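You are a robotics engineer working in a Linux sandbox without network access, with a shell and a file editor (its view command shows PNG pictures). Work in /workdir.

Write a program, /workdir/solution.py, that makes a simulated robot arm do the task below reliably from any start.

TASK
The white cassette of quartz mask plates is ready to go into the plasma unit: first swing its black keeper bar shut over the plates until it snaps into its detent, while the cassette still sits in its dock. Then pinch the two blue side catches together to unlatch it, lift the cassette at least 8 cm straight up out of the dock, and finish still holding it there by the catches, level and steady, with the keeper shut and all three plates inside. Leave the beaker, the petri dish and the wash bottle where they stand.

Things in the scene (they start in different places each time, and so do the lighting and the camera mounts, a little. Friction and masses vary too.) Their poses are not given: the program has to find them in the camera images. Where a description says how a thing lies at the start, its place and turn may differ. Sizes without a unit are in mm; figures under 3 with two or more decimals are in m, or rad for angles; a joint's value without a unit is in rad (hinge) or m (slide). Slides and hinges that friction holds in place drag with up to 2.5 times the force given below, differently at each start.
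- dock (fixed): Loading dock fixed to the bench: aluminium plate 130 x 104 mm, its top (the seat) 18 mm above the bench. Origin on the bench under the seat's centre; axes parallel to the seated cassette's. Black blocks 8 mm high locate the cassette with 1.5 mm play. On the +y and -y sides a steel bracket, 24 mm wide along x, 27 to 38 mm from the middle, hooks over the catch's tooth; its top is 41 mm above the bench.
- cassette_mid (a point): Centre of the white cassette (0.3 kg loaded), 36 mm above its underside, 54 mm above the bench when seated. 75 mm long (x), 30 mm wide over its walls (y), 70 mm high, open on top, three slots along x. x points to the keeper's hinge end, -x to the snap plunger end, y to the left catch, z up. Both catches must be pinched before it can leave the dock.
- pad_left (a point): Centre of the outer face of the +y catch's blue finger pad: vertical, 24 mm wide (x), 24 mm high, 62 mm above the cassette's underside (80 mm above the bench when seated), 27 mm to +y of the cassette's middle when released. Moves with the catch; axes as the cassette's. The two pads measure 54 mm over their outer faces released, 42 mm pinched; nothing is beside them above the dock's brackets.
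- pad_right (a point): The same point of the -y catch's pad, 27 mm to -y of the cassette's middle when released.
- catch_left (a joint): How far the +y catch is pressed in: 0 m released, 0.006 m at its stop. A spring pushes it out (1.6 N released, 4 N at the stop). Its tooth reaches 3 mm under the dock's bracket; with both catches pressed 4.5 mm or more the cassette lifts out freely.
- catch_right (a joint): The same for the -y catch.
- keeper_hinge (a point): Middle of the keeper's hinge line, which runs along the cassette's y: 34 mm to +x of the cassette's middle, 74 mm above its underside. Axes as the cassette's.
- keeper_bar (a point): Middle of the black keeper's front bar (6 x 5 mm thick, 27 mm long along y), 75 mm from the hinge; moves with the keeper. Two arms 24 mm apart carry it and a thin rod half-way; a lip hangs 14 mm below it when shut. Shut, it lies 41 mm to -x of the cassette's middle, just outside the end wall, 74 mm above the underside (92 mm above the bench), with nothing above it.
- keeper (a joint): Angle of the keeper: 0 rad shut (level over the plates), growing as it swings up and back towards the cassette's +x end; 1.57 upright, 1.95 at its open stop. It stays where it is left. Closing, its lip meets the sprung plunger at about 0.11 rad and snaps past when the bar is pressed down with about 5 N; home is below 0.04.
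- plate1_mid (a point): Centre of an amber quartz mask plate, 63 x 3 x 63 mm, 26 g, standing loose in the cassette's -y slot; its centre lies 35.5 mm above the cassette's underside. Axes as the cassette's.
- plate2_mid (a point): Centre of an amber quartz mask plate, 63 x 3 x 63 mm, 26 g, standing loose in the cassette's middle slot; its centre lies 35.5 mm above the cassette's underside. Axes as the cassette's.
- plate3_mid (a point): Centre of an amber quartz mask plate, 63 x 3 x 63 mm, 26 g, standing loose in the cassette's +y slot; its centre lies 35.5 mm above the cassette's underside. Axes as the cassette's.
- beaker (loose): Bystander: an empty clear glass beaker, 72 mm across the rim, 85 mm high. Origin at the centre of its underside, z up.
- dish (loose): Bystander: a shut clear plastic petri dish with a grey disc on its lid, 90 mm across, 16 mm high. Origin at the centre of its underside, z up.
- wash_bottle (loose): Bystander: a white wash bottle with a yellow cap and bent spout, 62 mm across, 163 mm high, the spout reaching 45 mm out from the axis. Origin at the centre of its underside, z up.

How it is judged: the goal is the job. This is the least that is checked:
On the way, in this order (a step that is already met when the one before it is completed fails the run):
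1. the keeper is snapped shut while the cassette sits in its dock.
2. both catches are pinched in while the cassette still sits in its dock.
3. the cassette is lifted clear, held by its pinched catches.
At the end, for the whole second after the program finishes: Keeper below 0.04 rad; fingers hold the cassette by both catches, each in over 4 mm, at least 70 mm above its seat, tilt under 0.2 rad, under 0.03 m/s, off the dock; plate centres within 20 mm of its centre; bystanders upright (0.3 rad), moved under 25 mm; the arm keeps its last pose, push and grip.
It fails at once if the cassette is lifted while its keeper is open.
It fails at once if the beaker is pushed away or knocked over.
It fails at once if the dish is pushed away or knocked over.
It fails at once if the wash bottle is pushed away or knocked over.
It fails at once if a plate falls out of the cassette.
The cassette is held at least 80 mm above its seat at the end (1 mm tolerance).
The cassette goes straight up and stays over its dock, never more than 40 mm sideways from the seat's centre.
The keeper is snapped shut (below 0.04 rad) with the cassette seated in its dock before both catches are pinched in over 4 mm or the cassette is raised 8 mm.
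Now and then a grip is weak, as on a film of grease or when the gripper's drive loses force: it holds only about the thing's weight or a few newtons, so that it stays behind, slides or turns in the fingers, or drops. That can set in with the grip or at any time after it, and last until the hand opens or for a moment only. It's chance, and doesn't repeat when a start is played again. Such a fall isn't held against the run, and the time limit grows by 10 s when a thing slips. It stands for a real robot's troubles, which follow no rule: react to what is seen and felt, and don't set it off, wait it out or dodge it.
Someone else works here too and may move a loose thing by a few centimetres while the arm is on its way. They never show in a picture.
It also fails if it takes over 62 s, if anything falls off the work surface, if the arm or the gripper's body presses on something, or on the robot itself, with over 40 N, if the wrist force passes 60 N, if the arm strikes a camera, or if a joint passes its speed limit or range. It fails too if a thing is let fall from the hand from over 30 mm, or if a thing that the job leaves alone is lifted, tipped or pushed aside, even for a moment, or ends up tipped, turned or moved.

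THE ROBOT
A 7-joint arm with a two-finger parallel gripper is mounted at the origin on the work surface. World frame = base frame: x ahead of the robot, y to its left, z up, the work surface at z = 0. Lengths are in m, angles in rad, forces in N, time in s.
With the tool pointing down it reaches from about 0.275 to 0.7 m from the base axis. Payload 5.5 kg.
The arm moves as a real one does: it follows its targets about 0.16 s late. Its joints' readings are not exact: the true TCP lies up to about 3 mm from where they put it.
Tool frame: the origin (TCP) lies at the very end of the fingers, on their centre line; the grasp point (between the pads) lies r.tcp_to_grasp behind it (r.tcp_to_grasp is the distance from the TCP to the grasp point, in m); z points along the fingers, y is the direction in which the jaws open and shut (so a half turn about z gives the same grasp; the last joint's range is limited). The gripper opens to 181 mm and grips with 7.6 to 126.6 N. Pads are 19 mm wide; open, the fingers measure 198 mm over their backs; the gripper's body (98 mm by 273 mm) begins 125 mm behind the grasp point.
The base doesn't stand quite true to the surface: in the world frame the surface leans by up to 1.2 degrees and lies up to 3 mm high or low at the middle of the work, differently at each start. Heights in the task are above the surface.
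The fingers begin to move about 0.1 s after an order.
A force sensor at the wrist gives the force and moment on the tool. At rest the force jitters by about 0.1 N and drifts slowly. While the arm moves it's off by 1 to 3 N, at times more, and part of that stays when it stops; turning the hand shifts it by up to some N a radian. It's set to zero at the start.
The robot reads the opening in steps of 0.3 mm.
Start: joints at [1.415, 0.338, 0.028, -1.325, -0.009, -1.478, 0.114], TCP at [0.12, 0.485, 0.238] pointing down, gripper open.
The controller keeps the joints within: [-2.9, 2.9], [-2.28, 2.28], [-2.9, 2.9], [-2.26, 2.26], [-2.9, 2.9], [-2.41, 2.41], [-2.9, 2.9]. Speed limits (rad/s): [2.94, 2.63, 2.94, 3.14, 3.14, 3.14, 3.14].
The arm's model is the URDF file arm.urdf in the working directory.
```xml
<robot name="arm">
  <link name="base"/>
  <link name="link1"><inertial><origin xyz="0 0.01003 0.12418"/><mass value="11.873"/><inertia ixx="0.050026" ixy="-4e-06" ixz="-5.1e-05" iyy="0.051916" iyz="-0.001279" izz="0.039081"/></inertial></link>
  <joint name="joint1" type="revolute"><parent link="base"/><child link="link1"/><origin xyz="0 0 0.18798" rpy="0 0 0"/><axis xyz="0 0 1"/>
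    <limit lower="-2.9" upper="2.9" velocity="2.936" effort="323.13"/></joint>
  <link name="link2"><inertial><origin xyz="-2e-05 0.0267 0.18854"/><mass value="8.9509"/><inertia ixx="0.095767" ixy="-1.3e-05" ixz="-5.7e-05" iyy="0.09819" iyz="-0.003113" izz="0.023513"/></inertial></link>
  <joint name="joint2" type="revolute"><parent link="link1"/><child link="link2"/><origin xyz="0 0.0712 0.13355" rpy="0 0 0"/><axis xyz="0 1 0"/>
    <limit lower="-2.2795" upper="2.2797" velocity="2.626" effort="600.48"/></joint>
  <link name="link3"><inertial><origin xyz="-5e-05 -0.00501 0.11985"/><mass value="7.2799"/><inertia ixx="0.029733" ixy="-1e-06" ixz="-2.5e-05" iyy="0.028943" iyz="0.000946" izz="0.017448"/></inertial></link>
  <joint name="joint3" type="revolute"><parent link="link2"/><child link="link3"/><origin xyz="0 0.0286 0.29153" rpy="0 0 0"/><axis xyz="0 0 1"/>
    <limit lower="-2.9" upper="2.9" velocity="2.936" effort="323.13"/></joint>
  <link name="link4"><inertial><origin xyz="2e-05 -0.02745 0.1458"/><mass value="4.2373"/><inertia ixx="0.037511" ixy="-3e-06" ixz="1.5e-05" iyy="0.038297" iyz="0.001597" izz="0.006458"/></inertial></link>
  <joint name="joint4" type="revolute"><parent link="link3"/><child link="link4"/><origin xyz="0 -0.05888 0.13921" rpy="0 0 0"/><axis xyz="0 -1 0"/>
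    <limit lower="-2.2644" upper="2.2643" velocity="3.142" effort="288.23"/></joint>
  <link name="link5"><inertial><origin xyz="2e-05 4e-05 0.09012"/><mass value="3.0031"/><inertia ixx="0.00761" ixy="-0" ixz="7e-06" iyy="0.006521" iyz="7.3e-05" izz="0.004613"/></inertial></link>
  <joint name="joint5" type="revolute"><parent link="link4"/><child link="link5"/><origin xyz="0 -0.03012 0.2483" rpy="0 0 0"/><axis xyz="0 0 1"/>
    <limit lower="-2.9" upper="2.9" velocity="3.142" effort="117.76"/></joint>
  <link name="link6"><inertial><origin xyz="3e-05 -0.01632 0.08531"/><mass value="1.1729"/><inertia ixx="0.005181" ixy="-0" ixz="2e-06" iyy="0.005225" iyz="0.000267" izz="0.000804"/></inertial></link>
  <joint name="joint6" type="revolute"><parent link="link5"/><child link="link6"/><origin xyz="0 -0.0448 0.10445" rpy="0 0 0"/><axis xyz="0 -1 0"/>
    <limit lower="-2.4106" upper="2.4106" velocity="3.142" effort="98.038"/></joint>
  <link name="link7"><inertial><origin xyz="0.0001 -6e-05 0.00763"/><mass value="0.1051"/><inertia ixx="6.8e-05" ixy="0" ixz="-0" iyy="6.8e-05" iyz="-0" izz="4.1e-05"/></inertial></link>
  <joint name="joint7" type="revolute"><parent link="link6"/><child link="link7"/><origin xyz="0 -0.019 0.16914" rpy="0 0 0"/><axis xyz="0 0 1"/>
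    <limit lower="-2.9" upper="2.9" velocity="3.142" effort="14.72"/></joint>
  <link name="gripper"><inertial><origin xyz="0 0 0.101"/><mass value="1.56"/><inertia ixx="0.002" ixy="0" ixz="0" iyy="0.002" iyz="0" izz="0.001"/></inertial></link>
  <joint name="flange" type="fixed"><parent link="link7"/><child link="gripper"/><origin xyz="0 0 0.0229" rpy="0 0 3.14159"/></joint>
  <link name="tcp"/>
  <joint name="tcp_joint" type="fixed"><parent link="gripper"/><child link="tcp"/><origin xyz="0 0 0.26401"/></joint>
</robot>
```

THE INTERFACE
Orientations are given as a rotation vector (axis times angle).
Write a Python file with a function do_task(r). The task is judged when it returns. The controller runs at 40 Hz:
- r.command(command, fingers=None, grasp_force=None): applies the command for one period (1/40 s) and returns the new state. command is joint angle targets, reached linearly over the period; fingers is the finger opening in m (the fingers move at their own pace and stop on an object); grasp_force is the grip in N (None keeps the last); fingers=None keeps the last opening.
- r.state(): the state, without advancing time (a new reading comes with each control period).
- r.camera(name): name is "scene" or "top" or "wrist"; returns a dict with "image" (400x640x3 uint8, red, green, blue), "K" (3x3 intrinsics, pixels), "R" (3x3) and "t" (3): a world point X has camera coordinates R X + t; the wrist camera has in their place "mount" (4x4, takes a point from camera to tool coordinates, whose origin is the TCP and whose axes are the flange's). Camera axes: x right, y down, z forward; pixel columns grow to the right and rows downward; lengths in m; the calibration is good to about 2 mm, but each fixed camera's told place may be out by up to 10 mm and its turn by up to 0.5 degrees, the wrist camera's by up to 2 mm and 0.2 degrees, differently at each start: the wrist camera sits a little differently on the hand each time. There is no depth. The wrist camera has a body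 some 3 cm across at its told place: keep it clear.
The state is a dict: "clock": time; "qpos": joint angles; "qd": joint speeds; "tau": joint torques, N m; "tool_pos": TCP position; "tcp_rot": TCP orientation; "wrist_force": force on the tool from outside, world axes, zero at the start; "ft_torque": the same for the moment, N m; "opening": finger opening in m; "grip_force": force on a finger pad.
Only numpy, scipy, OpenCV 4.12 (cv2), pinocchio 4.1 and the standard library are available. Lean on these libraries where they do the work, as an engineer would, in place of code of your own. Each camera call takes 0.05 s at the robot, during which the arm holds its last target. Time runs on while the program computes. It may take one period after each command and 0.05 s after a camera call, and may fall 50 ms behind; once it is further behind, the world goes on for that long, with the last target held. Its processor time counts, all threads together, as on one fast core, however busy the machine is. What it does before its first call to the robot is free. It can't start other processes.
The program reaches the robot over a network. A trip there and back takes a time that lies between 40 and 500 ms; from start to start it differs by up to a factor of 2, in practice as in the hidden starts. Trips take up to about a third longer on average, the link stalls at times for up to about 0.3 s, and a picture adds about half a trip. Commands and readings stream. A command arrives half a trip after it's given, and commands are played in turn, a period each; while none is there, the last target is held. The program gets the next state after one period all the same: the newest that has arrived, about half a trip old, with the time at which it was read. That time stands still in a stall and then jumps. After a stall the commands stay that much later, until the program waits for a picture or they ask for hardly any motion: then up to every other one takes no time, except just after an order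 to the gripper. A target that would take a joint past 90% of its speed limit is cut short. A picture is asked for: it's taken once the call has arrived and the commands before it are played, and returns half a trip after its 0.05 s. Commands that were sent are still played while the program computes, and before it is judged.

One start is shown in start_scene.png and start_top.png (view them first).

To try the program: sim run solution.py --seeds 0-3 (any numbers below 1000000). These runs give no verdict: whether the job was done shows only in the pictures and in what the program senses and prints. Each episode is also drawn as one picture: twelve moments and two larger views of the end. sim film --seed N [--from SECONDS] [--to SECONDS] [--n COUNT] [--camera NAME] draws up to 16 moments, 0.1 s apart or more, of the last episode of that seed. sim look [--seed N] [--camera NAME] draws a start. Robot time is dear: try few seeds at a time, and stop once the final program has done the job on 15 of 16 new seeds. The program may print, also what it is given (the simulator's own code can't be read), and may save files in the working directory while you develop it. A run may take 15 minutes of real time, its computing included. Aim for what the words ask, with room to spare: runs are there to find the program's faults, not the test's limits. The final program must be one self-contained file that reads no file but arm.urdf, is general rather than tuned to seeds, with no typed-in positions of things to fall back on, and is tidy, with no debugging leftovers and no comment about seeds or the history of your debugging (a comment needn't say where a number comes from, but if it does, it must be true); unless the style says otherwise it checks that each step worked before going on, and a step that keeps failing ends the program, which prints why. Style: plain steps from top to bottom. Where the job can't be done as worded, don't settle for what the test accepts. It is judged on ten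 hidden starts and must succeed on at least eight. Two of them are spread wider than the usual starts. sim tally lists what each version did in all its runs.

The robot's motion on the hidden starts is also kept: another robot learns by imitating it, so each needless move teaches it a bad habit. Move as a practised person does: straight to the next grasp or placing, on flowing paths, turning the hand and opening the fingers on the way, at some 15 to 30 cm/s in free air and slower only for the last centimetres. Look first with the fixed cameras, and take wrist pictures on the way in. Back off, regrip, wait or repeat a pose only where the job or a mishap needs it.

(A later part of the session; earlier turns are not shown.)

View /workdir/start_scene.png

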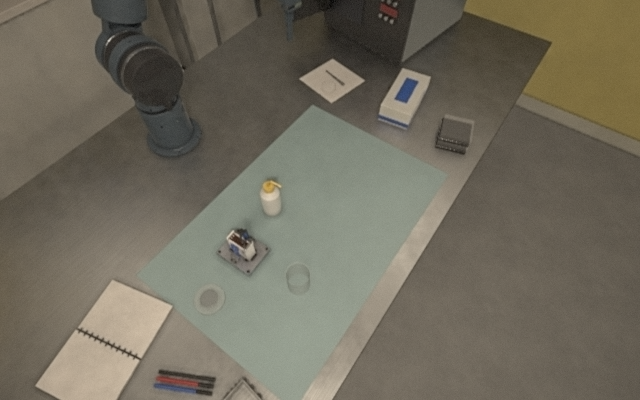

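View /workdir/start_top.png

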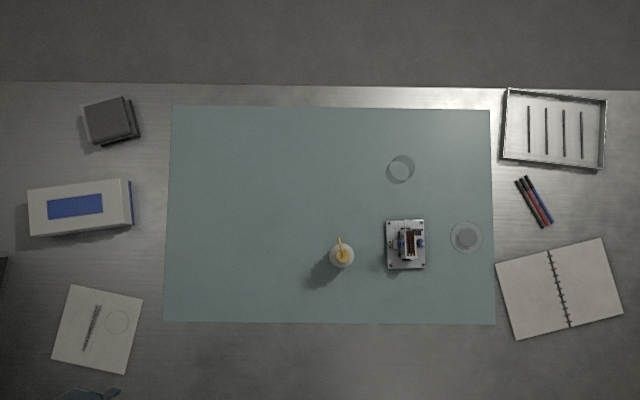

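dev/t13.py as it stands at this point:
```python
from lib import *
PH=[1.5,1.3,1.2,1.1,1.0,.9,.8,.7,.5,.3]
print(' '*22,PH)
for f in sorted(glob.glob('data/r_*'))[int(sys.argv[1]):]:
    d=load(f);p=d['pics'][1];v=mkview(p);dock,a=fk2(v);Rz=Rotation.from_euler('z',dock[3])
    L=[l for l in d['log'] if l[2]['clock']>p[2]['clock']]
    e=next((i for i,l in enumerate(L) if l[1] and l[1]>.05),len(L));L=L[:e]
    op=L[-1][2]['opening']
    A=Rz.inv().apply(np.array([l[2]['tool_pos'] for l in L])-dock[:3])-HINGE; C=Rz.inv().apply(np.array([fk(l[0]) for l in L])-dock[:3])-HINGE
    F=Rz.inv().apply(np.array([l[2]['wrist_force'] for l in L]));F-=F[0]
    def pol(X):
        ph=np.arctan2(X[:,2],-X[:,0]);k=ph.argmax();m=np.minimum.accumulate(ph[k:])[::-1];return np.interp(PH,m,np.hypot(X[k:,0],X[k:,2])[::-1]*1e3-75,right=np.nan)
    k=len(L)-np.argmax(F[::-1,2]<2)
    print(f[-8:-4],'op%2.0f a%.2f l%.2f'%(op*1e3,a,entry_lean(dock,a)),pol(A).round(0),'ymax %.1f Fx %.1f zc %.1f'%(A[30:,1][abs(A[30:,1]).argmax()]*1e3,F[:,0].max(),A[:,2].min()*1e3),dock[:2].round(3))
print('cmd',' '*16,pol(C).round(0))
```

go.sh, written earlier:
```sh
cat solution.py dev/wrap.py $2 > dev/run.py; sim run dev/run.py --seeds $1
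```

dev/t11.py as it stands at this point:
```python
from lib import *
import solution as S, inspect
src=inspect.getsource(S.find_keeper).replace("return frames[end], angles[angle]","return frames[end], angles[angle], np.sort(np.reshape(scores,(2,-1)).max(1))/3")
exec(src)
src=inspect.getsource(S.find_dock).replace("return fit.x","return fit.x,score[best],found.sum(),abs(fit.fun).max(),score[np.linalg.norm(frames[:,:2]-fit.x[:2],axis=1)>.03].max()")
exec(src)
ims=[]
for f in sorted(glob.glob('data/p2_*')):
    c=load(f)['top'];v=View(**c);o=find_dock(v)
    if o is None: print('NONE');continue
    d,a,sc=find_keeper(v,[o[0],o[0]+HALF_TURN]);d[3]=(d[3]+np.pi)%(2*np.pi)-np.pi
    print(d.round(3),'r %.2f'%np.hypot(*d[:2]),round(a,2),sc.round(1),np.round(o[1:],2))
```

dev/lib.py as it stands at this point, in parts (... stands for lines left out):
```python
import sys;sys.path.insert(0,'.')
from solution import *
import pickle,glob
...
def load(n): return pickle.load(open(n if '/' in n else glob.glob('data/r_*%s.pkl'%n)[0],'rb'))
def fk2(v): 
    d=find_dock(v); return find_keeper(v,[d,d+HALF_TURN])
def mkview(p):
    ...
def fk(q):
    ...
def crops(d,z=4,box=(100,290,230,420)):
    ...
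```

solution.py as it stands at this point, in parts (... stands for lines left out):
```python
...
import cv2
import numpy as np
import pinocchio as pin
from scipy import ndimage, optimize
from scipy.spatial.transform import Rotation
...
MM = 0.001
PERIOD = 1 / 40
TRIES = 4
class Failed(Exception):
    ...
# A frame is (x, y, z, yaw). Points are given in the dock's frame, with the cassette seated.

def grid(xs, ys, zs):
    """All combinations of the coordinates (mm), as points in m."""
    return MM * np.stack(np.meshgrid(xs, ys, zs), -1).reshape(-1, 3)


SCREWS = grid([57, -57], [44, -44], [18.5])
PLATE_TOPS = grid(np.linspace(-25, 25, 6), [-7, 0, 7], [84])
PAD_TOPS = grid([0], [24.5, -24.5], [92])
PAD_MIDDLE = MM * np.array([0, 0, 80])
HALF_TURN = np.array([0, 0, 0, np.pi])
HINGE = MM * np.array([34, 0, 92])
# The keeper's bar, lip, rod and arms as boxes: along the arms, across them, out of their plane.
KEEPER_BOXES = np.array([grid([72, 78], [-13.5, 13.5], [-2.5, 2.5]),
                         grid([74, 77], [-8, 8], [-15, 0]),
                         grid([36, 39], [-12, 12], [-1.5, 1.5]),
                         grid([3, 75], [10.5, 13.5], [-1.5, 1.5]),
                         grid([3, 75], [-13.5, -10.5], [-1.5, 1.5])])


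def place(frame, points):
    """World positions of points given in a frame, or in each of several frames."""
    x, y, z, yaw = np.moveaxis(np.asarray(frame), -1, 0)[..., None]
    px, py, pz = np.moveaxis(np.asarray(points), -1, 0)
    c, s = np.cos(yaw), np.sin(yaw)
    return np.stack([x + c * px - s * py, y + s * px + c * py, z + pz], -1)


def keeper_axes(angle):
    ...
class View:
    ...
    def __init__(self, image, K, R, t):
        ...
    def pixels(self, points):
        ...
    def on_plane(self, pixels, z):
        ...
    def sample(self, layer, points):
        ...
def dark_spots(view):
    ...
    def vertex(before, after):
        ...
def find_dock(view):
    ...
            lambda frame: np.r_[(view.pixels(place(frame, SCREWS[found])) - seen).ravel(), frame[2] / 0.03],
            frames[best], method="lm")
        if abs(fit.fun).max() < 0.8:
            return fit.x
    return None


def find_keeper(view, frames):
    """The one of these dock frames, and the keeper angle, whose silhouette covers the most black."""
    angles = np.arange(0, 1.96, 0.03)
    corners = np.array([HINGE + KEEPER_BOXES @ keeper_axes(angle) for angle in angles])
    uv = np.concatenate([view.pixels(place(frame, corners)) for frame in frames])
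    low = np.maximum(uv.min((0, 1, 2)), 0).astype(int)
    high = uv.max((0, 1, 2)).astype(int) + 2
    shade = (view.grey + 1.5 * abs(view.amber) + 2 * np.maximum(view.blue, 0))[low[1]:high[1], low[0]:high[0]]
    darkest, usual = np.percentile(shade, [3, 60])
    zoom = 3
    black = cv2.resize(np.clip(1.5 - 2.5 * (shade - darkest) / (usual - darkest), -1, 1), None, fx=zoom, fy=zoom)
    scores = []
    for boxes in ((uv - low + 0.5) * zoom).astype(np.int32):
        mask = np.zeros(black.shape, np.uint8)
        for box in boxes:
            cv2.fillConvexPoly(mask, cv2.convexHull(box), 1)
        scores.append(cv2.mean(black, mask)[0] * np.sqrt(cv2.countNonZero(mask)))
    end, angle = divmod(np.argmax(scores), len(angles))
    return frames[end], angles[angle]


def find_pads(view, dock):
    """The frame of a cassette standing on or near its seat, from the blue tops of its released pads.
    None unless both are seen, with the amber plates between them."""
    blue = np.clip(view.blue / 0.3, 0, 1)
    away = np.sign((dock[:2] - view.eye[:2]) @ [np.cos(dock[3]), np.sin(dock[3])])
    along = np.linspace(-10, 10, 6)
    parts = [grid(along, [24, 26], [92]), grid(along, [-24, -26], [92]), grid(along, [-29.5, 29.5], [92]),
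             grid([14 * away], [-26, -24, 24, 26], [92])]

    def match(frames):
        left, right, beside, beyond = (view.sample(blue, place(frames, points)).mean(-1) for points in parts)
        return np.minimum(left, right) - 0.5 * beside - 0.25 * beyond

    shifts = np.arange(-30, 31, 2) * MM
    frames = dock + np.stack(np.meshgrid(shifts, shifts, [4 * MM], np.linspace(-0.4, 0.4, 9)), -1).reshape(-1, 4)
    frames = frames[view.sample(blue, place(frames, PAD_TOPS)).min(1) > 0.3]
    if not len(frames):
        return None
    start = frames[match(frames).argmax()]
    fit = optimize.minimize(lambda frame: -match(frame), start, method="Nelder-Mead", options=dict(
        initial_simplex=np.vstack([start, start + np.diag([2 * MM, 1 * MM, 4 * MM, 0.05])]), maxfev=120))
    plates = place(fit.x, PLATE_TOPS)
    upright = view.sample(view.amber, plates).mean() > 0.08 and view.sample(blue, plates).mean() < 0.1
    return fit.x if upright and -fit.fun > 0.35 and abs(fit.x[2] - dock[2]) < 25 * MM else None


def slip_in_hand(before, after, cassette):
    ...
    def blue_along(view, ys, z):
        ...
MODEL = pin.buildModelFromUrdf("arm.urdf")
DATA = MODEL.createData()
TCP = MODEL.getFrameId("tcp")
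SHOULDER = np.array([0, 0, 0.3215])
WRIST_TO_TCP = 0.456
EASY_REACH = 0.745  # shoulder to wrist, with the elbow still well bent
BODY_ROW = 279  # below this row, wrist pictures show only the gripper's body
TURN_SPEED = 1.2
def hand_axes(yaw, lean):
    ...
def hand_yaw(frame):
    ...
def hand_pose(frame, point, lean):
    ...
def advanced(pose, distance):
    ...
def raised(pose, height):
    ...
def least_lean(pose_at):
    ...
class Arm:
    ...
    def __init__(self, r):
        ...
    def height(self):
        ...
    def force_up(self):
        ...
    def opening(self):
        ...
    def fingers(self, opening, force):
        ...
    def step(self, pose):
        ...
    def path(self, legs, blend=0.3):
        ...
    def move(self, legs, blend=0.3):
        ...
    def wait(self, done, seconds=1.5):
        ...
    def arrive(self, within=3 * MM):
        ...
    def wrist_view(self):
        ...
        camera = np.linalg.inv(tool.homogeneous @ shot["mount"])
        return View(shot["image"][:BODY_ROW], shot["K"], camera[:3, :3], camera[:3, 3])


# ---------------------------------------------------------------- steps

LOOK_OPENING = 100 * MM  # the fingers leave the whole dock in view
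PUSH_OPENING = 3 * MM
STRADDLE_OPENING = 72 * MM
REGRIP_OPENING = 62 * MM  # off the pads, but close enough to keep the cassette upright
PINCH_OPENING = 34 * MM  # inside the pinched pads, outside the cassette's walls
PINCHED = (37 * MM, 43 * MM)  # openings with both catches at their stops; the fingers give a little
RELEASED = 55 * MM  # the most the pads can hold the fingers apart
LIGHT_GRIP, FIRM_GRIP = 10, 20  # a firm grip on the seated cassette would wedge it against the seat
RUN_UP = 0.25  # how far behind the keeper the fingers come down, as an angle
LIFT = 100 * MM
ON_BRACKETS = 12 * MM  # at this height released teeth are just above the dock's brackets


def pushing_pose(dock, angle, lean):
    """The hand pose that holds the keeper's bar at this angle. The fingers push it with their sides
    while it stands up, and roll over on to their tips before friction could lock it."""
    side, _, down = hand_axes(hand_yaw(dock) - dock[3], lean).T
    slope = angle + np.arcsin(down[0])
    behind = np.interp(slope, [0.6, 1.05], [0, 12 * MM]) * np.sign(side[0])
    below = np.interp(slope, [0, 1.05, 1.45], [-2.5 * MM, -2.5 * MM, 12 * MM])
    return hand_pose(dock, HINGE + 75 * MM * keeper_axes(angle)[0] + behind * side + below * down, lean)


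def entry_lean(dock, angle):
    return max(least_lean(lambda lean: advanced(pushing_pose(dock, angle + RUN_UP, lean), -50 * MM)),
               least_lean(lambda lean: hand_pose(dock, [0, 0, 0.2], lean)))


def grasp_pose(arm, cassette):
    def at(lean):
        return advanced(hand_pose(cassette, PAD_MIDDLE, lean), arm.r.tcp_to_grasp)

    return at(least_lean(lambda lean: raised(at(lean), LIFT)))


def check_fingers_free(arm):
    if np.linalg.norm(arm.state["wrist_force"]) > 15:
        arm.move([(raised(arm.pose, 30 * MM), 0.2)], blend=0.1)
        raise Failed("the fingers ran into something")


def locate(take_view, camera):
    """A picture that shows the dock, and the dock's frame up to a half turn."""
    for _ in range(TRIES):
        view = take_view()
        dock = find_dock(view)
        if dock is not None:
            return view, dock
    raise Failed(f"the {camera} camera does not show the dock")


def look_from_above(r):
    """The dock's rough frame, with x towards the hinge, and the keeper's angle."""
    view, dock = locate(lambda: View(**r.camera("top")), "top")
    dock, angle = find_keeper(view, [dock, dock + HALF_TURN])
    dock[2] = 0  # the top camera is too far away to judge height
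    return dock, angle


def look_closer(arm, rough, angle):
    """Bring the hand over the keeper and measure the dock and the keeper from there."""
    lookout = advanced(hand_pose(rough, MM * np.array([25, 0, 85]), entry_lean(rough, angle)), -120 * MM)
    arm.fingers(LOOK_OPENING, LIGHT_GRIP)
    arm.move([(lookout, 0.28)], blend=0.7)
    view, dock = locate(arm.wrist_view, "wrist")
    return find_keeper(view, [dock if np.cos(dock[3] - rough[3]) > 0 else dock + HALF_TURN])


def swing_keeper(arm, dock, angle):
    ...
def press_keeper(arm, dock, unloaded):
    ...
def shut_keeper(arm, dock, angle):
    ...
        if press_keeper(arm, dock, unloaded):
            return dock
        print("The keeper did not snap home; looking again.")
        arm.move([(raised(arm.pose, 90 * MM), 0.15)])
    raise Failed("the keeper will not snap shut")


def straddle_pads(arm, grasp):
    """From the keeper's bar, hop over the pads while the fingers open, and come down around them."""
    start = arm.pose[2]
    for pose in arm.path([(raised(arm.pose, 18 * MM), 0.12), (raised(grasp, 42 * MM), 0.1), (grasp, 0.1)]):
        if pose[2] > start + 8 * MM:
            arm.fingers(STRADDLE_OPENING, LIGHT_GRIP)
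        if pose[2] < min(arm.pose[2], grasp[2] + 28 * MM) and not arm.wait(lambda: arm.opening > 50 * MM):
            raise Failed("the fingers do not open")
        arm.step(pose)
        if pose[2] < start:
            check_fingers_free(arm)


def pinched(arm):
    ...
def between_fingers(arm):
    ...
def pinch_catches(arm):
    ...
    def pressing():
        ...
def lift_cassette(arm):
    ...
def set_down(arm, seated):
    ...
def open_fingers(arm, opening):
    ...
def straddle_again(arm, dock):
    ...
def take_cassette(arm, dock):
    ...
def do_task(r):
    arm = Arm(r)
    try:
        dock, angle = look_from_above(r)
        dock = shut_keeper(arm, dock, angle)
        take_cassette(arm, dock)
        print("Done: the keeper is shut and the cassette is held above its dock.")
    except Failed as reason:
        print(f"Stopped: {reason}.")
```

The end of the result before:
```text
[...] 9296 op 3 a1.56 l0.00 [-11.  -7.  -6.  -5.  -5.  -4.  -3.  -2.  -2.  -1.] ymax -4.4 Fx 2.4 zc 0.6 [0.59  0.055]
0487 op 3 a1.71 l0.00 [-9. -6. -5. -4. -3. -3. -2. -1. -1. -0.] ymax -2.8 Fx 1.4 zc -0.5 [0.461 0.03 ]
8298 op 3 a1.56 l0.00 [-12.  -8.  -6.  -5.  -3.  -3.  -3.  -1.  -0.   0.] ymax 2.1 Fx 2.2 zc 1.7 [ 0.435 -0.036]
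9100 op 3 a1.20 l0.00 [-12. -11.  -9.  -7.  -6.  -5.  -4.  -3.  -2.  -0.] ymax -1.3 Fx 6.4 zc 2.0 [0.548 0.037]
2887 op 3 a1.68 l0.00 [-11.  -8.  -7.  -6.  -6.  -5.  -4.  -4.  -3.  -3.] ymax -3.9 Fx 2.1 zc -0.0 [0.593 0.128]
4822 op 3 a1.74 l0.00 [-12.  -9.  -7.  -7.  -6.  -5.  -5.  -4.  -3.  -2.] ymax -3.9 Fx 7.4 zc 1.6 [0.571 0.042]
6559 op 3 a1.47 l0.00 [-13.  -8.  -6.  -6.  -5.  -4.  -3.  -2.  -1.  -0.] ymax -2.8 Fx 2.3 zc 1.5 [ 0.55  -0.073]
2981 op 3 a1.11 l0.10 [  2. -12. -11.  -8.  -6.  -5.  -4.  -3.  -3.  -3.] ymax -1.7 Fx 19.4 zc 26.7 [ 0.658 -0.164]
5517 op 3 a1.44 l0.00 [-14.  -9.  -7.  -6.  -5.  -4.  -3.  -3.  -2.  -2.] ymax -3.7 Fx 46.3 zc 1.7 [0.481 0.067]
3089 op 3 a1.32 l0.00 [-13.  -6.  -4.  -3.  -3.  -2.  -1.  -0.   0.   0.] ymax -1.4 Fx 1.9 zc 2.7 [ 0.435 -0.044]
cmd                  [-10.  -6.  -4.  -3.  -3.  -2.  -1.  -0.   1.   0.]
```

```bash
cd /workdir; python - <<'E'
s=open('solution.py').read()
def rep(a,b):
    global s
    assert s.count(a)==1,a
    s=s.replace(a,b)
def between(a,b,new):
    global s
    i=s.index(a);j=s.index(b,i); s=s[:i]+new+s[j:]
rep("[44, -44], [18.5]","[44, -44], [19.5]")
rep("PUSH_OPENING = 3 * MM","PUSH_OPENING = 14 * MM  # both fingertips meet the keeper's bar, each over one of its arms")
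rep("RUN_UP = 0.25","FINGER_HALF_WIDTH = 9.5 * MM\nRUN_UP = 0.25")
between('def pushing_pose','def entry_lean','''def pushing_pose(dock, angle, lean):
    """The hand pose that holds the keeper at this angle. The fingers push its bar with their sides
    while it stands up, then ride up on to it with their tips before friction could lock them behind it."""
    side, _, down = hand_axes(hand_yaw(dock) - dock[3], lean).T
    along, _, out = keeper_axes(min(angle, np.arctan2(-down[2], down[0])))
    beyond = np.interp(angle + np.arcsin(down[0]), [0.2, 0.7, 1.0, 1.55], [0, 2, 2, -12]) * MM
    behind = 2.5 * MM + FINGER_HALF_WIDTH * abs(out @ side)
    return hand_pose(dock, HINGE + 75 * MM * keeper_axes(angle)[0] + beyond * along + behind * out, lean)


''')
between('def check_fingers_free','def locate','''def blocked(arm):
    return np.linalg.norm(arm.state["wrist_force"]) > 12


def back_off(arm, height):
    """Give way to any sideways push, then rise."""
    push = np.r_[arm.state["wrist_force"][:2], 0, 0, 0]
    free = arm.pose + 15 * MM * push / max(np.linalg.norm(push), 6)
    arm.move([(raised(free, 5 * MM), 0.15), (raised(free, height), 0.15)], blend=0.15)


def check_fingers_free(arm):
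    if blocked(arm):
        back_off(arm, 30 * MM)
        raise Failed("the fingers ran into something beside the pads")


''')
between('def look_closer','def straddle_pads','''def look_closer(arm, dock, angle):
    """Bring the hand over the keeper. Returns the picture from there and the dock's exact frame."""
    lookout = advanced(hand_pose(dock, MM * np.array([25, 0, 85]), entry_lean(dock, angle)), -120 * MM)
    arm.fingers(LOOK_OPENING, LIGHT_GRIP)
    arm.move([(lookout, 0.28)], blend=0.7)
    return locate(arm.wrist_view, "wrist")


def swing_keeper(arm, dock, angle):
    """Come down behind the keeper and swing it to just above its plunger.
    Returns the wrist's upward force reading under no load, or None if something was in the way."""
    angles = np.linspace(angle + RUN_UP, 0.14, 30)
    leans = np.linspace(entry_lean(dock, angle), grasp_pose(arm, dock)[4], 30)
    arc = [pushing_pose(dock, *step) for step in zip(angles, leans)]
    arm.fingers(PUSH_OPENING, LIGHT_GRIP)
    forces = []
    for pose in arm.path([(advanced(arc[0], -35 * MM), 0.16)] + [(pose, 0.12) for pose in arc]):
        arm.step(pose)
        forces.append(arm.force_up)
        if blocked(arm):
            return None
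    return np.median(forces[-20:])


def press_keeper(arm, dock, unloaded):
    """Press down until the plunger resists, gives way and the keeper meets its stop. True if it is home.
    The target never runs far ahead of the hand, which bounds the force however late the readings come."""
    home = pushing_pose(dock, 0, arm.pose[4])[2]
    peak, snapped = 0, False
    for _ in range(round(6 / PERIOD)):
        push = arm.force_up - unloaded
        peak = max(peak, push)
        snapped = snapped or (peak > 3 and push < 1.5)
        if push > (3 if snapped else 15):
            return abs(arm.height - home) < 4.5 * MM
        if arm.height < home - 6 * MM or np.linalg.norm(arm.state["wrist_force"][:2]) > 8:
            break
        room = arm.pose[2] - (arm.height - 2.8 * MM)
        arm.step(raised(arm.pose, -np.clip(room, 0, (0.005 if snapped else 0.014) * PERIOD)))
    return False


def shut_keeper(arm, dock, angle):
    """Returns the dock's frame as seen from close by. The open keeper tells which end the hinge is at."""
    view, dock = look_closer(arm, dock, angle)
    dock, angle = find_keeper(view, [dock, dock + HALF_TURN])
    for _ in range(TRIES):
        unloaded = swing_keeper(arm, dock, angle)
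        if unloaded is not None and press_keeper(arm, dock, unloaded):
            return dock
        print("The keeper did not snap home.")
        back_off(arm, max(dock[2] + 190 * MM - arm.pose[2], 10 * MM))
        view, _ = look_closer(arm, dock, angle)
        _, angle = find_keeper(view, [dock])
    raise Failed("the keeper will not snap shut")


''')
open('solution.py','w').write(s)
E
cat > dev/t14.py <<'E'
from lib import *
import solution as S, inspect
exec(inspect.getsource(S.find_keeper).replace("return frames[end], angles[angle]","return frames[end], angles[angle], np.sort(np.reshape(scores,(2,-1)).max(1))/3"))
seen=set()
for f in sorted(glob.glob('data/r_*'))[2:]:
    d=load(f);k=d['pics'][0][1]['t'][0]
    if k in seen: continue
    seen.add(k);o=[]
    for p in d['pics'][:2]:
        v=mkview(p);k=find_dock(v);k,a,sc=find_keeper(v,[k,k+HALF_TURN]);o+=[np.cos(k[3])>0,round(a,2),sc.round(1)]
    print(f[-8:-4],*o)
E
python dev/t14.py; sh dev/go.sh 24,27,21,20,13,16 | grep -v drawn; python dev/t13.py -6
```

```text
7366 True 1.62 [2.4 5.5] True 1.65 [-2.2  6.9]
8847 True 1.89 [-3.1  3.2] True 1.89 [-4.  16.1]
7666 True 1.59 [1.4 4.3] True 1.62 [-2.5  9.5]
6548 True 1.14 [2.6 6.1] True 1.14 [-5.6 -4.2]
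1520 True 1.32 [1.4 4.6] True 1.29 [1.2 6. ]
5269 True 1.32 [3.3 6.2] True 1.35 [ 3.5 12. ]
9247 True 1.47 [1.  5.2] True 1.65 [-5.9  2.3]
3109 True 1.2 [2.4 6. ] True 1.2 [ 6.5 13.8]
6326 True 1.47 [1.5 4.6] True 1.5 [1.1 8.3]
8304 True 1.32 [1.4 5.1] True 1.35 [0.7 5.2]
7434 True 1.68 [2.8 4.8] True 1.65 [-6.7  1.5]
6467 True 1.2 [1.  5.5] True 1.17 [3.1 7.7]
3588 True 1.23 [2.  5.7] True 1.23 [ 4.9 12. ]
8291 True 1.53 [2.2 5.7] True 1.56 [ 5.9 14.6]
0554 True 1.8 [-0.  2.] True 1.83 [2.3 8.6]
5641 True 1.47 [2.5 5.5] True 1.71 [-2.2  2.3]
1924 True 1.77 [0.8 5.9] True 1.8 [-3.5 15.6]
9982 True 1.53 [-0.3  3.8] True 1.56 [ 4.  16.1]
8298 True 1.53 [1.4 5. ] True 1.53 [-1.1  6.4]
9100 True 1.38 [1.5 4.4] True 1.2 [6.  8.3]
2887 True 1.68 [0.8 2.2] True 1.68 [-5.1  5.2]
4822 True 1.44 [2.9 6.2] True 1.74 [0.6 5.4]
6559 True 1.47 [4. 5.] True 1.47 [ 1.8 11.1]
2981 True 1.08 [2.4 4.3] True 1.08 [0.2 2.9]
5517 True 1.44 [1.2 3.9] True 1.44 [2.8 9.9]
3089 True 1.47 [2.3 4.6] True 1.32 [1.3 6.7]
seed 24: ran (11.88 s, 0.12 s of it while the program computed)
  peaks (forces smoothed over 0.04 s; joint_speed as a share of its limit): {'wrist_N': 11.06, 'joint_speed': 0.23}
  printed:
    Lifted; in the fingers the cassette slid 0.5 mm and turned 0.03 rad.
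    Done: the keeper is shut and the cassette is held above its dock.
    data/r_17199892209.pkl
seed 27: ran (13.32 s, 0.9 s of it while the program computed)
  peaks (forces smoothed over 0.04 s; joint_speed as a share of its limit): {'wrist_N': 12.54, 'joint_speed': 0.27}
  printed:
    Lifted; in the fingers the cassette slid 0.5 mm and turned -0.00 rad.
    Done: the keeper is shut and the cassette is held above its dock.
    data/r_17202672925.pkl
seed 21: ran (12.89 s, 0.2 s of it while the program computed)
  peaks (forces smoothed over 0.04 s; joint_speed as a share of its limit): {'wrist_N': 12.21, 'joint_speed': 0.22}
  printed:
    Lifted; in the fingers the cassette slid 1.5 mm and turned 0.00 rad.
    Done: the keeper is shut and the cassette is held above its dock.
    data/r_17200891497.pkl
seed 20: ran (12.01 s, 0.17 s of it while the program computed)
  peaks (forces smoothed over 0.04 s; joint_speed as a share of its limit): {'wrist_N': 12.63, 'joint_speed': 0.22}
  printed:
    Lifted; in the fingers the cassette slid -0.5 mm and turned 0.03 rad.
    Done: the keeper is shut and the cassette is held above its dock.
    data/r_17199413511.pkl
seed 13: ran (12.76 s)
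  peaks (forces smoothed over 0.04 s; joint_speed as a share of its limit): {'wrist_N': 16.15, 'joint_speed': 0.23}
  printed:
    Lifted; in the fingers the cassette slid 0.5 mm and turned -0.01 rad.
    Done: the keeper is shut and the cassette is held above its dock.
    data/r_17220699825.pkl
seed 16: ran (12.62 s)
  peaks (forces smoothed over 0.04 s; joint_speed as a share of its limit): {'wrist_N': 13.61, 'joint_speed': 0.22}
  printed:
    Lifted; in the fingers the cassette slid 0.0 mm and turned 0.02 rad.
    Done: the keeper is shut and the cassette is held above its dock.
    data/r_17220097126.pkl
6 run
                       [1.5, 1.3, 1.2, 1.1, 1.0, 0.9, 0.8, 0.7, 0.5, 0.3]
3511 op14 a1.20 l0.00 [-8. -6. -3. -2. -1. -0. -0. -1. -1. -1.] ymax -1.3 Fx 1.4 zc 2.8 [0.547 0.037]
2209 op14 a1.44 l0.00 [-9. -3. -2. -0.  0.  0. -0. -0. -1. -1.] ymax -3.4 Fx 1.6 zc 3.6 [0.481 0.067]
1497 op14 a1.74 l0.00 [-8. -4. -3. -2. -1. -1. -2. -2. -3. -2.] ymax -3.8 Fx 2.2 zc 2.5 [0.571 0.042]
2925 op14 a1.08 l0.10 [ 3. -8. -6. -3. -1.  0.  0.  0.  0. -0.] ymax -2.4 Fx 1.7 zc 2.6 [ 0.658 -0.164]
7126 op14 a1.56 l0.00 [-7. -3. -1. -0. -0. -0. -0. -1. -2. -2.] ymax -4.3 Fx 1.8 zc 1.0 [0.59  0.055]
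9825 op14 a1.56 l0.00 [-9. -4. -3. -2. -1. -1. -1. -1. -2. -2.] ymax -4.4 Fx 1.5 zc 2.9 [ 0.59  -0.009]
cmd                  [-6. -1.  1.  2.  2.  2.  2.  2.  1.  0.]
```

```bash
cd /workdir; cat > dev/t15.py <<'E'
from lib import *
ims=[]
for n in sys.argv[1:]:
    d=load(n);p=d['pics'][1];v=mkview(p);dock,a=fk2(v)
    u=v.pixels(place(dock,[0,0,.08]))[0].astype(int)-60
    im=cv2.resize(p[1]['image'][u[1]:u[1]+120,u[0]:u[0]+120],None,fx=4,fy=4,interpolation=cv2.INTER_CUBIC)
    for b in v.pixels(place(dock,HINGE+KEEPER_BOXES@keeper_axes(a)))[:2]: cv2.polylines(im,[cv2.convexHull(((b-u+.5)*4).astype(np.int32))],True,(0,255,0),1)
    ims.append(im)
cv2.imwrite('pics/z.png',np.vstack([np.hstack(ims[:4]),np.hstack(ims[4:])])[...,::-1])
E
python dev/t15.py 6548 9247 7434 5641 2981 9100 4822 8304
```

View /workdir/pics/z.png

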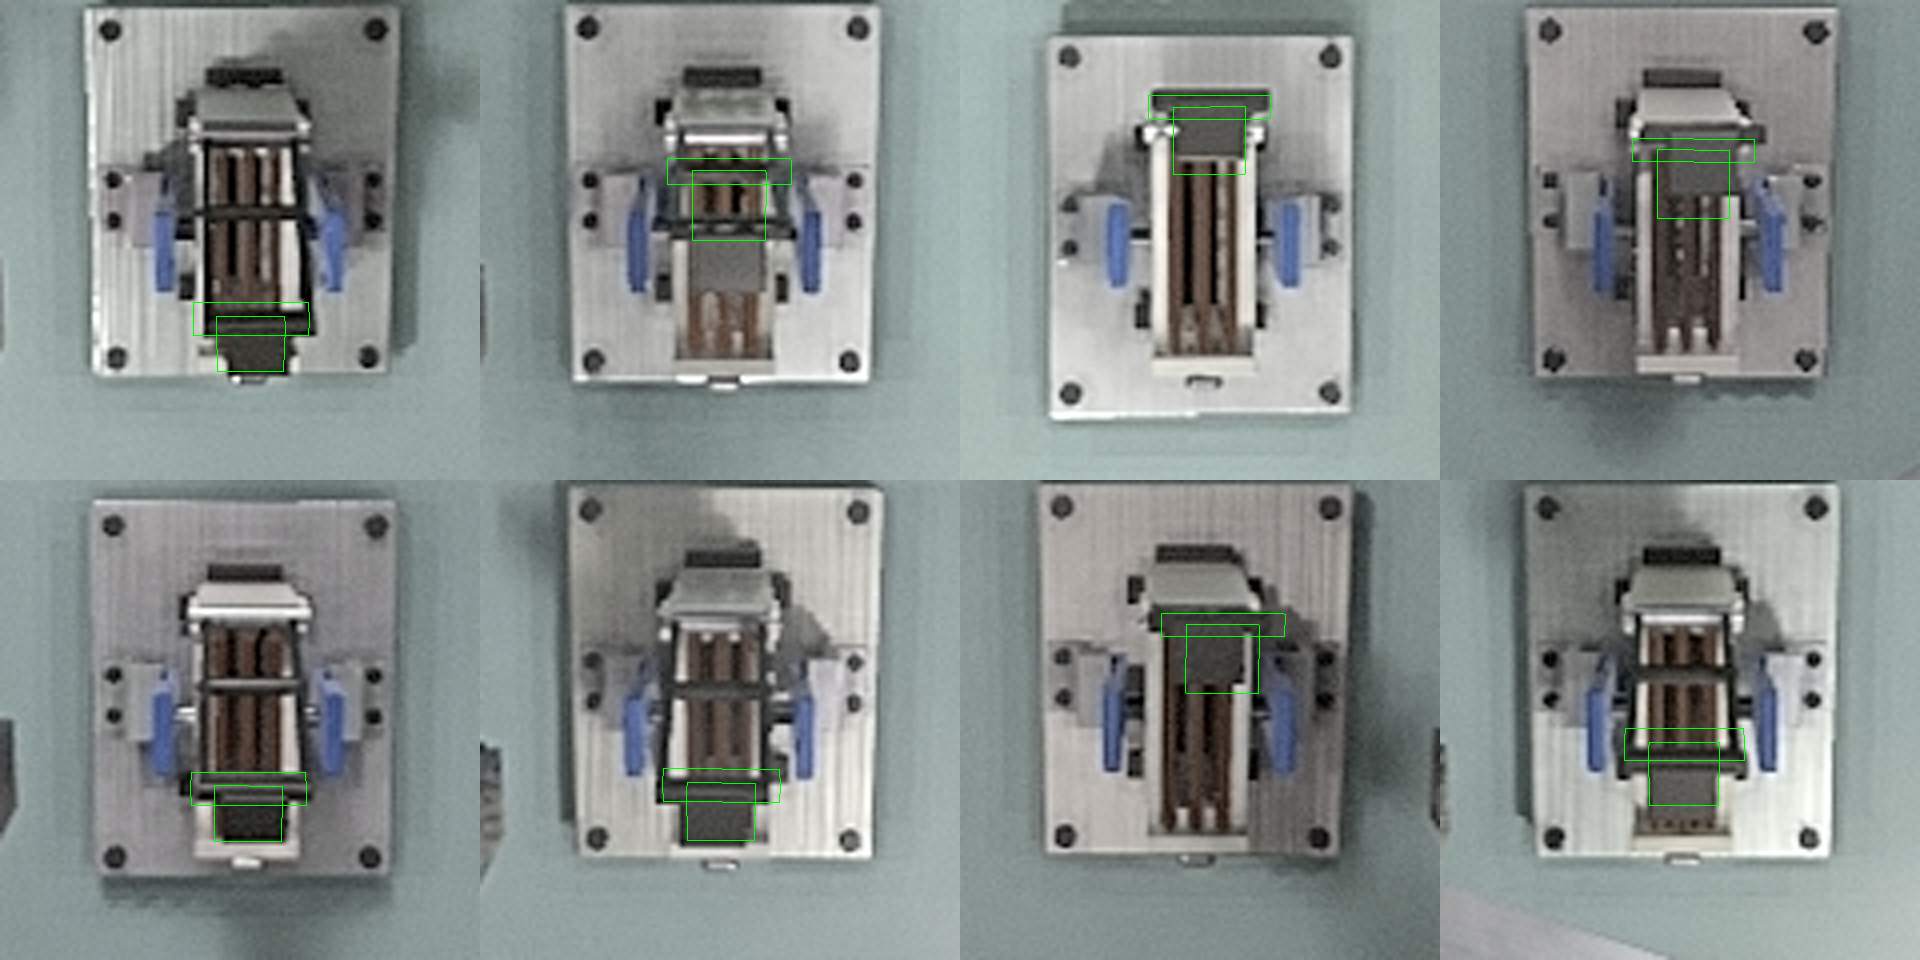

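```bash
cd /workdir; cat > dev/t16.py <<'E'
from lib import *
ang=np.arange(0,1.96,.03)
def scores(view,dock,P):
    d0,dw,a0,aw=P
    corners = np.array([HINGE + KEEPER_BOXES @ keeper_axes(a) for a in ang])
    uv = np.concatenate([view.pixels(place(f, corners)) for f in (dock,dock+HALF_TURN)])
    low = np.maximum(uv.min((0, 1, 2)), 0).astype(int); high = uv.max((0, 1, 2)).astype(int) + 2
    w=np.s_[low[1]:high[1], low[0]:high[0]]
    plate=place(dock,grid(np.linspace(-60,60,13),[-46,-34,34,46],[18]))
    usual=np.median(view.sample(view.grey,plate)); tint=np.median(view.sample(view.amber,plate))
    b=np.clip(np.minimum((usual-d0-view.grey[w])/dw,(a0-np.maximum(view.amber[w]-.5*tint,view.blue[w]))/aw),-1,1)
    black=cv2.resize(b,None,fx=3,fy=3);S=[]
    for boxes in ((uv - low + 0.5) * 3).astype(np.int32):
        mask = np.zeros(black.shape, np.uint8)
        for box in boxes: cv2.fillConvexPoly(mask, cv2.convexHull(box), 1)
        S.append(cv2.mean(black, mask)[0] * np.sqrt(cv2.countNonZero(mask))/3)
    return np.reshape(S,(2,-1))
def prep(v):
    k=find_dock(v);k[3]=(k[3]+np.pi/2)%np.pi-np.pi/2;return v,k
pairs={}
for f in sorted(glob.glob('data/r_*'))[2:]:
    d=load(f);pairs.setdefault(d['pics'][0][1]['t'][0],[f[-8:-4]]+[prep(mkview(p)) for p in d['pics'][:2]])
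tops=[prep(View(**load(f)['top'])) for f in sorted(glob.glob('data/p2_*'))]
mg=lambda s:s[0].max()-s[1].max()
for P in ((.25,.2,.08,.05),(.35,.3,.08,.05),(.25,.2,.06,.05),(.35,.3,.11,.06),(.45,.3,.1,.1),(.35,.3,.06,.04)):
    T=[scores(*p[1],P) for p in pairs.values()];W=[scores(*p[2],P) for p in pairs.values()];O=[scores(*t,P) for t in tops]
    print(P,'\n top',np.sort([mg(s) for s in T+O])[:5].round(1),'wrist',np.sort([mg(s) for s in W])[:5].round(1),'sum',np.sort([mg(a+b) for a,b in zip(T,W)])[:3].round(1))
    print(' dis',[(p[0],round(float(ang[a[0].argmax()]),2),round(float(ang[b[0].argmax()]),2)) for p,a,b in zip(pairs.values(),T,W) if abs(a[0].argmax()-b[0].argmax())>2])
E
python dev/t16.py
```

```text
(0.25, 0.2, 0.08, 0.05) 
 top [-3.5 -2.4 -1.7 -1.4 -0.8] wrist [-5.1  2.1  2.6  4.   5.3] sum [0.1 4.8 6.8]
 dis [('6548', 1.14, 1.92), ('1520', 1.41, 1.29), ('5269', 1.41, 1.29), ('6326', 1.65, 1.53), ('8304', 1.8, 1.95), ('6467', 1.29, 1.92), ('3588', 1.35, 1.23), ('9100', 1.59, 1.2), ('2981', 1.2, 1.08), ('3089', 1.83, 1.92)]
(0.35, 0.3, 0.08, 0.05) 
 top [-2.4 -0.1 -0.1 -0.   0.5] wrist [1.8 2.3 3.9 5.3 6.4] sum [3.  5.1 7.9]
 dis [('6548', 1.14, 1.92), ('1520', 1.38, 1.29), ('5269', 1.38, 1.29), ('8304', 1.77, 1.29), ('6467', 1.29, 1.17), ('3588', 1.35, 1.23), ('5641', 1.5, 1.77), ('2981', 1.2, 1.08)]
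(0.25, 0.2, 0.06, 0.05) 
 top [-5.5 -4.6 -3.4 -2.9 -2.5] wrist [-10.1  -4.9   0.1   2.    3.2] sum [-8.  -2.   6.4]
 dis [('6548', 1.5, 1.92), ('1520', 1.41, 1.95), ('5269', 1.41, 1.29), ('9247', 1.62, 1.5), ('6326', 1.65, 1.53), ('8304', 1.8, 1.95), ('6467', 1.38, 1.92), ('3588', 1.38, 1.23), ('9100', 1.89, 1.2), ('2981', 1.26, 0.48), ('5517', 1.53, 1.44), ('3089', 1.83, 1.92)]
(0.35, 0.3, 0.11, 0.06) 
 top [0.4 0.5 1.2 1.5 1.5] wrist [0.2 3.3 3.8 4.6 7.2] sum [4.6 7.8 9.6]
 dis [('1520', 1.38, 1.29), ('6467', 1.26, 1.17), ('3588', 1.32, 1.23), ('5641', 1.47, 1.74)]
(0.45, 0.3, 0.1, 0.1) 
 top [0.5 1.  1.2 1.7 2.1] wrist [-0.4  1.4  2.9  3.7  5.5] sum [3.  4.7 7.9]
 dis [('1520', 1.38, 1.29), ('3588', 1.32, 1.23), ('5641', 1.47, 1.74)]
(0.35, 0.3, 0.06, 0.04) 
 top [-4.1 -2.6 -2.3 -2.2 -1.7] wrist [-3.2  0.9  1.6  2.7  4. ] sum [-2.5  4.1  5.1]
 dis [('6548', 1.5, 1.92), ('1520', 1.41, 1.29), ('5269', 1.41, 1.29), ('9247', 1.62, 1.5), ('6326', 1.65, 1.53), ('8304', 1.77, 1.95), ('6467', 1.32, 1.92), ('3588', 1.35, 1.23), ('8298', 1.59, 1.68), ('9100', 1.59, 1.2), ('2981', 1.26, 1.11), ('5517', 1.62, 1.44), ('3089', 1.8, 1.92)]
```

```bash
cd /workdir; sed -i 's/^for P in .*/for P in ((.4,.3,.13,.08),(.45,.3,.16,.1),(.35,.3,.16,.08),(.5,.3,.13,.06),(.5,.4,.2,.15)):/' dev/t16.py; python dev/t16.py
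```

```text
(0.4, 0.3, 0.13, 0.08) 
 top [0.6 0.9 1.2 1.4 1.5] wrist [0.9 3.1 4.4 4.6 4.6] sum [4.9 7.  8.4]
 dis [('6467', 1.26, 1.17), ('3588', 1.32, 1.23), ('5641', 1.47, 1.74), ('4822', 1.44, 1.77)]
(0.45, 0.3, 0.16, 0.1) 
 top [0.4 0.6 0.7 1.2 1.3] wrist [0.1 0.8 3.3 4.2 4.7] sum [4.5 5.6 6. ]
 dis [('3588', 1.32, 1.23), ('0554', 1.8, 1.38), ('5641', 1.47, 1.74), ('4822', 1.44, 1.74), ('3089', 1.5, 1.32)]
(0.35, 0.3, 0.16, 0.08) 
 top [0.  0.1 0.5 0.6 0.7] wrist [1.1 2.4 4.3 4.6 5.7] sum [5.1 7.7 8.4]
 dis [('3588', 1.32, 1.23), ('5641', 1.47, 1.74), ('4822', 1.44, 1.77)]
(0.5, 0.3, 0.13, 0.06) 
 top [0.7 0.9 1.4 1.5 1.5] wrist [0.5 0.6 2.5 4.1 4.6] sum [4.7 5.9 6.5]
 dis [('1520', 1.38, 1.29), ('3588', 1.32, 1.23), ('0554', 1.8, 1.56), ('5641', 1.44, 1.74), ('4822', 1.44, 1.77), ('3089', 1.5, 1.32)]
(0.5, 0.4, 0.2, 0.15) 
 top [0.1 0.4 0.6 1.  1.3] wrist [0.1 0.7 2.6 3.3 3.7] sum [4.  4.1 5. ]
 dis [('1520', 1.38, 1.29), ('5269', 1.35, 1.47), ('0554', 1.8, 1.38), ('5641', 1.47, 1.56), ('9100', 1.38, 1.2), ('4822', 1.44, 1.74), ('3089', 1.5, 1.32)]
```

```bash
cd /workdir; python - <<'E'
s=open('solution.py').read()
def rep(a,b):
    global s
    assert s.count(a)==1,a
    s=s.replace(a,b)
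def between(a,b,new):
    global s
    i=s.index(a);j=s.index(b,i); s=s[:i]+new+s[j:]
rep("PLATE_TOPS =","BARE_DOCK = grid(np.linspace(-60, 60, 13), [-46, -34, 34, 46], [18])\nPLATE_TOPS =")
rep("HALF_TURN = np.array([0, 0, 0, np.pi])\n","")
rep('''

def place(frame''','''KEEPER_ANGLES = np.arange(0, 1.96, 0.03)
HALF_TURN = np.array([0, 0, 0, np.pi])


def place(frame''')
between('def find_keeper','def find_pads','''def keeper_scores(view, dock):
    """How much dark, colourless image the keeper's silhouette covers at each angle:
    one row with its hinge at the frame's +x end, one with it at the other."""
    corners = np.array([HINGE + KEEPER_BOXES @ keeper_axes(angle) for angle in KEEPER_ANGLES])
    uv = np.concatenate([view.pixels(place(frame, corners)) for frame in (dock, dock + HALF_TURN)])
    low = np.maximum(uv.min((0, 1, 2)), 0).astype(int)
    high = uv.max((0, 1, 2)).astype(int) + 2
    window, zoom = np.s_[low[1]:high[1], low[0]:high[0]], 3
    light, tint = (np.median(view.sample(layer, place(dock, BARE_DOCK))) for layer in (view.grey, view.amber))
    dark = (light - 0.38 - view.grey[window]) / 0.3
    colourless = (0.12 - np.maximum(view.amber[window] - tint / 2, view.blue[window])) / 0.07
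    black = cv2.resize(np.clip(np.minimum(dark, colourless), -1, 1), None, fx=zoom, fy=zoom)
    scores = []
    for boxes in ((uv - low + 0.5) * zoom).astype(np.int32):
        mask = np.zeros(black.shape, np.uint8)
        for box in boxes:
            cv2.fillConvexPoly(mask, cv2.convexHull(box), 1)
        scores.append(cv2.mean(black, mask)[0] * np.sqrt(cv2.countNonZero(mask)))
    return np.reshape(scores, (2, -1))


def read_keeper(dock, *scores):
    """The dock's frame with x towards the hinge, and the keeper's angle, from the scores of one or more pictures.
    The widest angle counts, so that the fingers are sure to come down behind the keeper."""
    end = np.sum(scores, 0).max(1).argmax()
    return dock + end * HALF_TURN, KEEPER_ANGLES[np.argmax(scores, 2)[:, end].max()]


''')
between('def look_from_above','def swing_keeper','''def look_closer(arm, dock, angle):
    """Bring the hand over the keeper. Returns the picture from there and the dock's frame."""
    lookout = hand_pose(np.r_[dock[:2], 0, dock[3]], MM * np.array([25, 0, 85]), entry_lean(dock, angle))
    arm.fingers(LOOK_OPENING, LIGHT_GRIP)
    arm.move([(advanced(lookout, -120 * MM), 0.28)], blend=0.7)
    return locate(arm.wrist_view, "wrist")


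def find_cassette(arm):
    """The dock's frame and the keeper's angle: roughly from the top camera, then from the wrist on the way in."""
    view, rough = locate(lambda: View(**arm.r.camera("top")), "top")
    from_afar = keeper_scores(view, rough)
    view, dock = look_closer(arm, *read_keeper(rough, from_afar))
    if np.cos(dock[3] - rough[3]) < 0:
        dock += HALF_TURN
    return read_keeper(dock, from_afar, keeper_scores(view, dock))


''')
between('def shut_keeper','def straddle_pads','''def shut_keeper(arm, dock, angle):
    """Swing the keeper down and snap it home; after a miss, see where it stands and go again."""
    for _ in range(TRIES):
        unloaded = swing_keeper(arm, dock, angle)
        if unloaded is not None and press_keeper(arm, dock, unloaded):
            return
        print("The keeper did not snap home.")
        back_off(arm, max(dock[2] + 190 * MM - arm.pose[2], 10 * MM))
        view, _ = look_closer(arm, dock, angle)
        angle = KEEPER_ANGLES[keeper_scores(view, dock)[0].argmax()]
    raise Failed("the keeper will not snap shut")


''')
rep('''        dock, angle = look_from_above(r)
        dock = shut_keeper(arm, dock, angle)
''','''        dock, angle = find_cassette(arm)
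        shut_keeper(arm, dock, angle)
''')
open('solution.py','w').write(s)
E
sed -i 's/return find_keeper(v,\[d,d+HALF_TURN\])/d[3]=(d[3]+np.pi\/2)%np.pi-np.pi\/2; return d,KEEPER_ANGLES[keeper_scores(v,d)[0].argmax()]/' dev/lib.py
python - <<'E'
import sys;sys.path.insert(0,'dev')
from lib import *
import time
d=load('2925');t=np.array([l[2]['clock'] for l in d['log']]);g=np.diff(t);print([(round(t[i],2),round(g[i],2)) for i in np.nonzero(g>.12)[0]],[p[2]['clock'] for p in d['pics']])
for k in (0,1):
  for _ in range(2):
    t0=time.process_time();v=mkview(d['pics'][k]);t1=time.process_time();f=find_dock(v);t2=time.process_time();s=keeper_scores(v,f);t3=time.process_time();entry_lean(f,1.5);t4=time.process_time();print(np.diff([t0,t1,t2,t3,t4]))
E
sh dev/go.sh 28-39 | grep -v "drawn\|printed"; python dev/t13.py -12
```

```text
[(np.float64(4.5), np.float64(0.15)), (np.float64(4.95), np.float64(0.17)), (np.float64(7.78), np.float64(0.19)), (np.float64(10.14), np.float64(0.16))] [0.0917, 5.0833, 10.275, 12.0]
[0.0149 0.5069 0.0107 0.0049]
[0.0066 0.0431 0.0102 0.0047]
[0.0033 0.0099 0.0125 0.0044]
[0.003  0.0099 0.0124 0.0045]
seed 28: ran (19.86 s, 0.17 s of it while the program computed)
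  peaks (forces smoothed over 0.04 s; joint_speed as a share of its limit): {'wrist_N': 47.74, 'joint_speed': 0.24}
    The keeper did not snap home.
    The keeper did not snap home.
    The keeper did not snap home.
    The keeper did not snap home.
    Stopped: the keeper will not snap shut.
    data/r_17383569434.pkl
seed 29: ran (12.8 s, 0.1 s of it while the program computed)
  peaks (forces smoothed over 0.04 s; joint_speed as a share of its limit): {'wrist_N': 11.7, 'joint_speed': 0.25}
    Lifted; in the fingers the cassette slid -0.5 mm and turned 0.03 rad.
    Done: the keeper is shut and the cassette is held above its dock.
    data/r_17377104441.pkl
seed 30: ran (11.82 s)
  peaks (forces smoothed over 0.04 s; joint_speed as a share of its limit): {'wrist_N': 12.81, 'joint_speed': 0.25}
    Lifted; in the fingers the cassette slid 0.0 mm and turned 0.03 rad.
    Done: the keeper is shut and the cassette is held above its dock.
    data/r_17374310382.pkl
seed 31: ran (12.97 s, 0.07 s of it while the program computed)
  peaks (forces smoothed over 0.04 s; joint_speed as a share of its limit): {'wrist_N': 18.35, 'joint_speed': 0.26}
    Lifted; in the fingers the cassette slid 0.0 mm and turned 0.01 rad.
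    Done: the keeper is shut and the cassette is held above its dock.
    data/r_17371912163.pkl
seed 32: ran (12.61 s, 0.13 s of it while the program computed)
  peaks (forces smoothed over 0.04 s; joint_speed as a share of its limit): {'wrist_N': 16.5, 'joint_speed': 0.23}
    Lifted; in the fingers the cassette slid 0.0 mm and turned -0.01 rad.
    Done: the keeper is shut and the cassette is held above its dock.
    data/r_17392617668.pkl
seed 33: ran (12.53 s)
  peaks (forces smoothed over 0.04 s; joint_speed as a share of its limit): {'wrist_N': 13.55, 'joint_speed': 0.24}
    Lifted; in the fingers the cassette slid -0.5 mm and turned 0.03 rad.
    Done: the keeper is shut and the cassette is held above its dock.
    data/r_17398545007.pkl
seed 34: ran (11.92 s, 0.07 s of it while the program computed)
  peaks (forces smoothed over 0.04 s; joint_speed as a share of its limit): {'wrist_N': 17.89, 'joint_speed': 0.22}
    Lifted; in the fingers the cassette slid 0.5 mm and turned 0.02 rad.
    Done: the keeper is shut and the cassette is held above its dock.
    data/r_17402295595.pkl
seed 35: ran (12.62 s, 0.12 s of it while the program computed)
  peaks (forces smoothed over 0.04 s; joint_speed as a share of its limit): {'wrist_N': 16.88, 'joint_speed': 0.26}
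    Lifted; in the fingers the cassette slid 1.0 mm and turned -0.00 rad.
    Done: the keeper is shut and the cassette is held above its dock.
    data/r_17409075502.pkl
seed 36: ran (11.74 s)
  peaks (forces smoothed over 0.04 s; joint_speed as a share of its limit): {'wrist_N': 15.72, 'joint_speed': 0.25}
    Lifted; in the fingers the cassette slid 0.5 mm and turned 0.04 rad.
    Done: the keeper is shut and the cassette is held above its dock.
    data/r_17412905372.pkl
seed 37: ran (11.66 s)
  peaks (forces smoothed over 0.04 s; joint_speed as a share of its limit): {'wrist_N': 9.9, 'joint_speed': 0.24}
    Lifted; in the fingers the cassette slid -0.5 mm and turned 0.01 rad.
    Done: the keeper is shut and the cassette is held above its dock.
    data/r_17417170815.pkl
seed 38: ran (13.02 s, 0.07 s of it while the program computed)
  peaks (forces smoothed over 0.04 s; joint_speed as a share of its limit): {'wrist_N': 22.46, 'joint_speed': 0.27}
    Lifted; in the fingers the cassette slid 1.0 mm and turned 0.02 rad.
    Done: the keeper is shut and the cassette is held above its dock.
    data/r_17425499443.pkl
seed 39: ran (12.43 s)
  peaks (forces smoothed over 0.04 s; joint_speed as a share of its limit): {'wrist_N': 11.94, 'joint_speed': 0.22}
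    Lifted; in the fingers the cassette slid 1.0 mm and turned 0.01 rad.
    Done: the keeper is shut and the cassette is held above its dock.
    data/r_17428452535.pkl
12 run
                       [1.5, 1.3, 1.2, 1.1, 1.0, 0.9, 0.8, 0.7, 0.5, 0.3]
2163 op14 a1.62 l0.00 [-8. -4. -2. -1. -1. -0. -1. -1. -1. -1.] ymax 3.1 Fx 1.6 zc 3.7 [ 0.541 -0.234]
0382 op14 a1.32 l0.00 [-10.  -3.  -1.  -0.   0.   0.   0.  -0.  -1.  -1.] ymax 2.2 Fx 1.3 zc 3.3 [ 0.51  -0.068]
4441 op14 a1.32 l0.00 [-11.  -5.  -3.  -1.  -1.  -0.  -0.  -1.  -1.  -1.] ymax -4.3 Fx 1.9 zc 0.9 [ 0.552 -0.106]
9434 op14 a1.74 l0.00 [-55.   1.   1.   1.   1.   1.   1.   1.   1.   1.] ymax -3.6 Fx 2.3 zc 16.6 [0.48  0.069]
7668 op14 a1.38 l0.00 [-10.  -5.  -3.  -2.  -2.  -2.  -2.  -3.  -3.  -3.] ymax -5.7 Fx 1.9 zc 2.5 [0.61  0.061]
5007 op14 a1.86 l0.00 [-7. -2. -1.  0.  0.  0. -0. -0. -1. -1.] ymax -3.2 Fx 2.0 zc 5.1 [0.49  0.028]
5595 op14 a1.14 l0.00 [-4. -6. -4. -2. -1. -0.  1. -0. -0. -0.] ymax -1.4 Fx 2.9 zc 1.9 [0.515 0.099]
5502 op14 a1.68 l0.00 [-5. -1.  1.  2.  3.  3.  3.  2.  2.  1.] ymax 2.5 Fx 1.5 zc 4.7 [ 0.488 -0.106]
5372 op14 a1.20 l0.00 [-7. -4. -1.  0.  1.  1.  1.  0. -0. -0.] ymax -1.7 Fx 1.4 zc 2.0 [ 0.46  -0.001]
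0815 op14 a1.23 l0.00 [-10.  -6.  -3.  -2.  -1.  -1.  -1.  -1.  -1.  -1.] ymax 2.6 Fx 2.1 zc 4.0 [ 0.535 -0.068]
9443 op14 a1.32 l0.00 [-10.  -2.   1.   2.   2.   2.   2.   2.   1.   0.] ymax -1.6 Fx 1.7 zc 0.6 [ 0.45  -0.119]
2535 op14 a1.41 l0.00 [-7. -1.  1.  1.  1.  1.  1.  0. -1. -1.] ymax -3.2 Fx 1.3 zc 1.3 [0.48  0.086]
cmd                  [-6. -1.  1.  2.  2.  2.  2.  2.  1.  0.]
```

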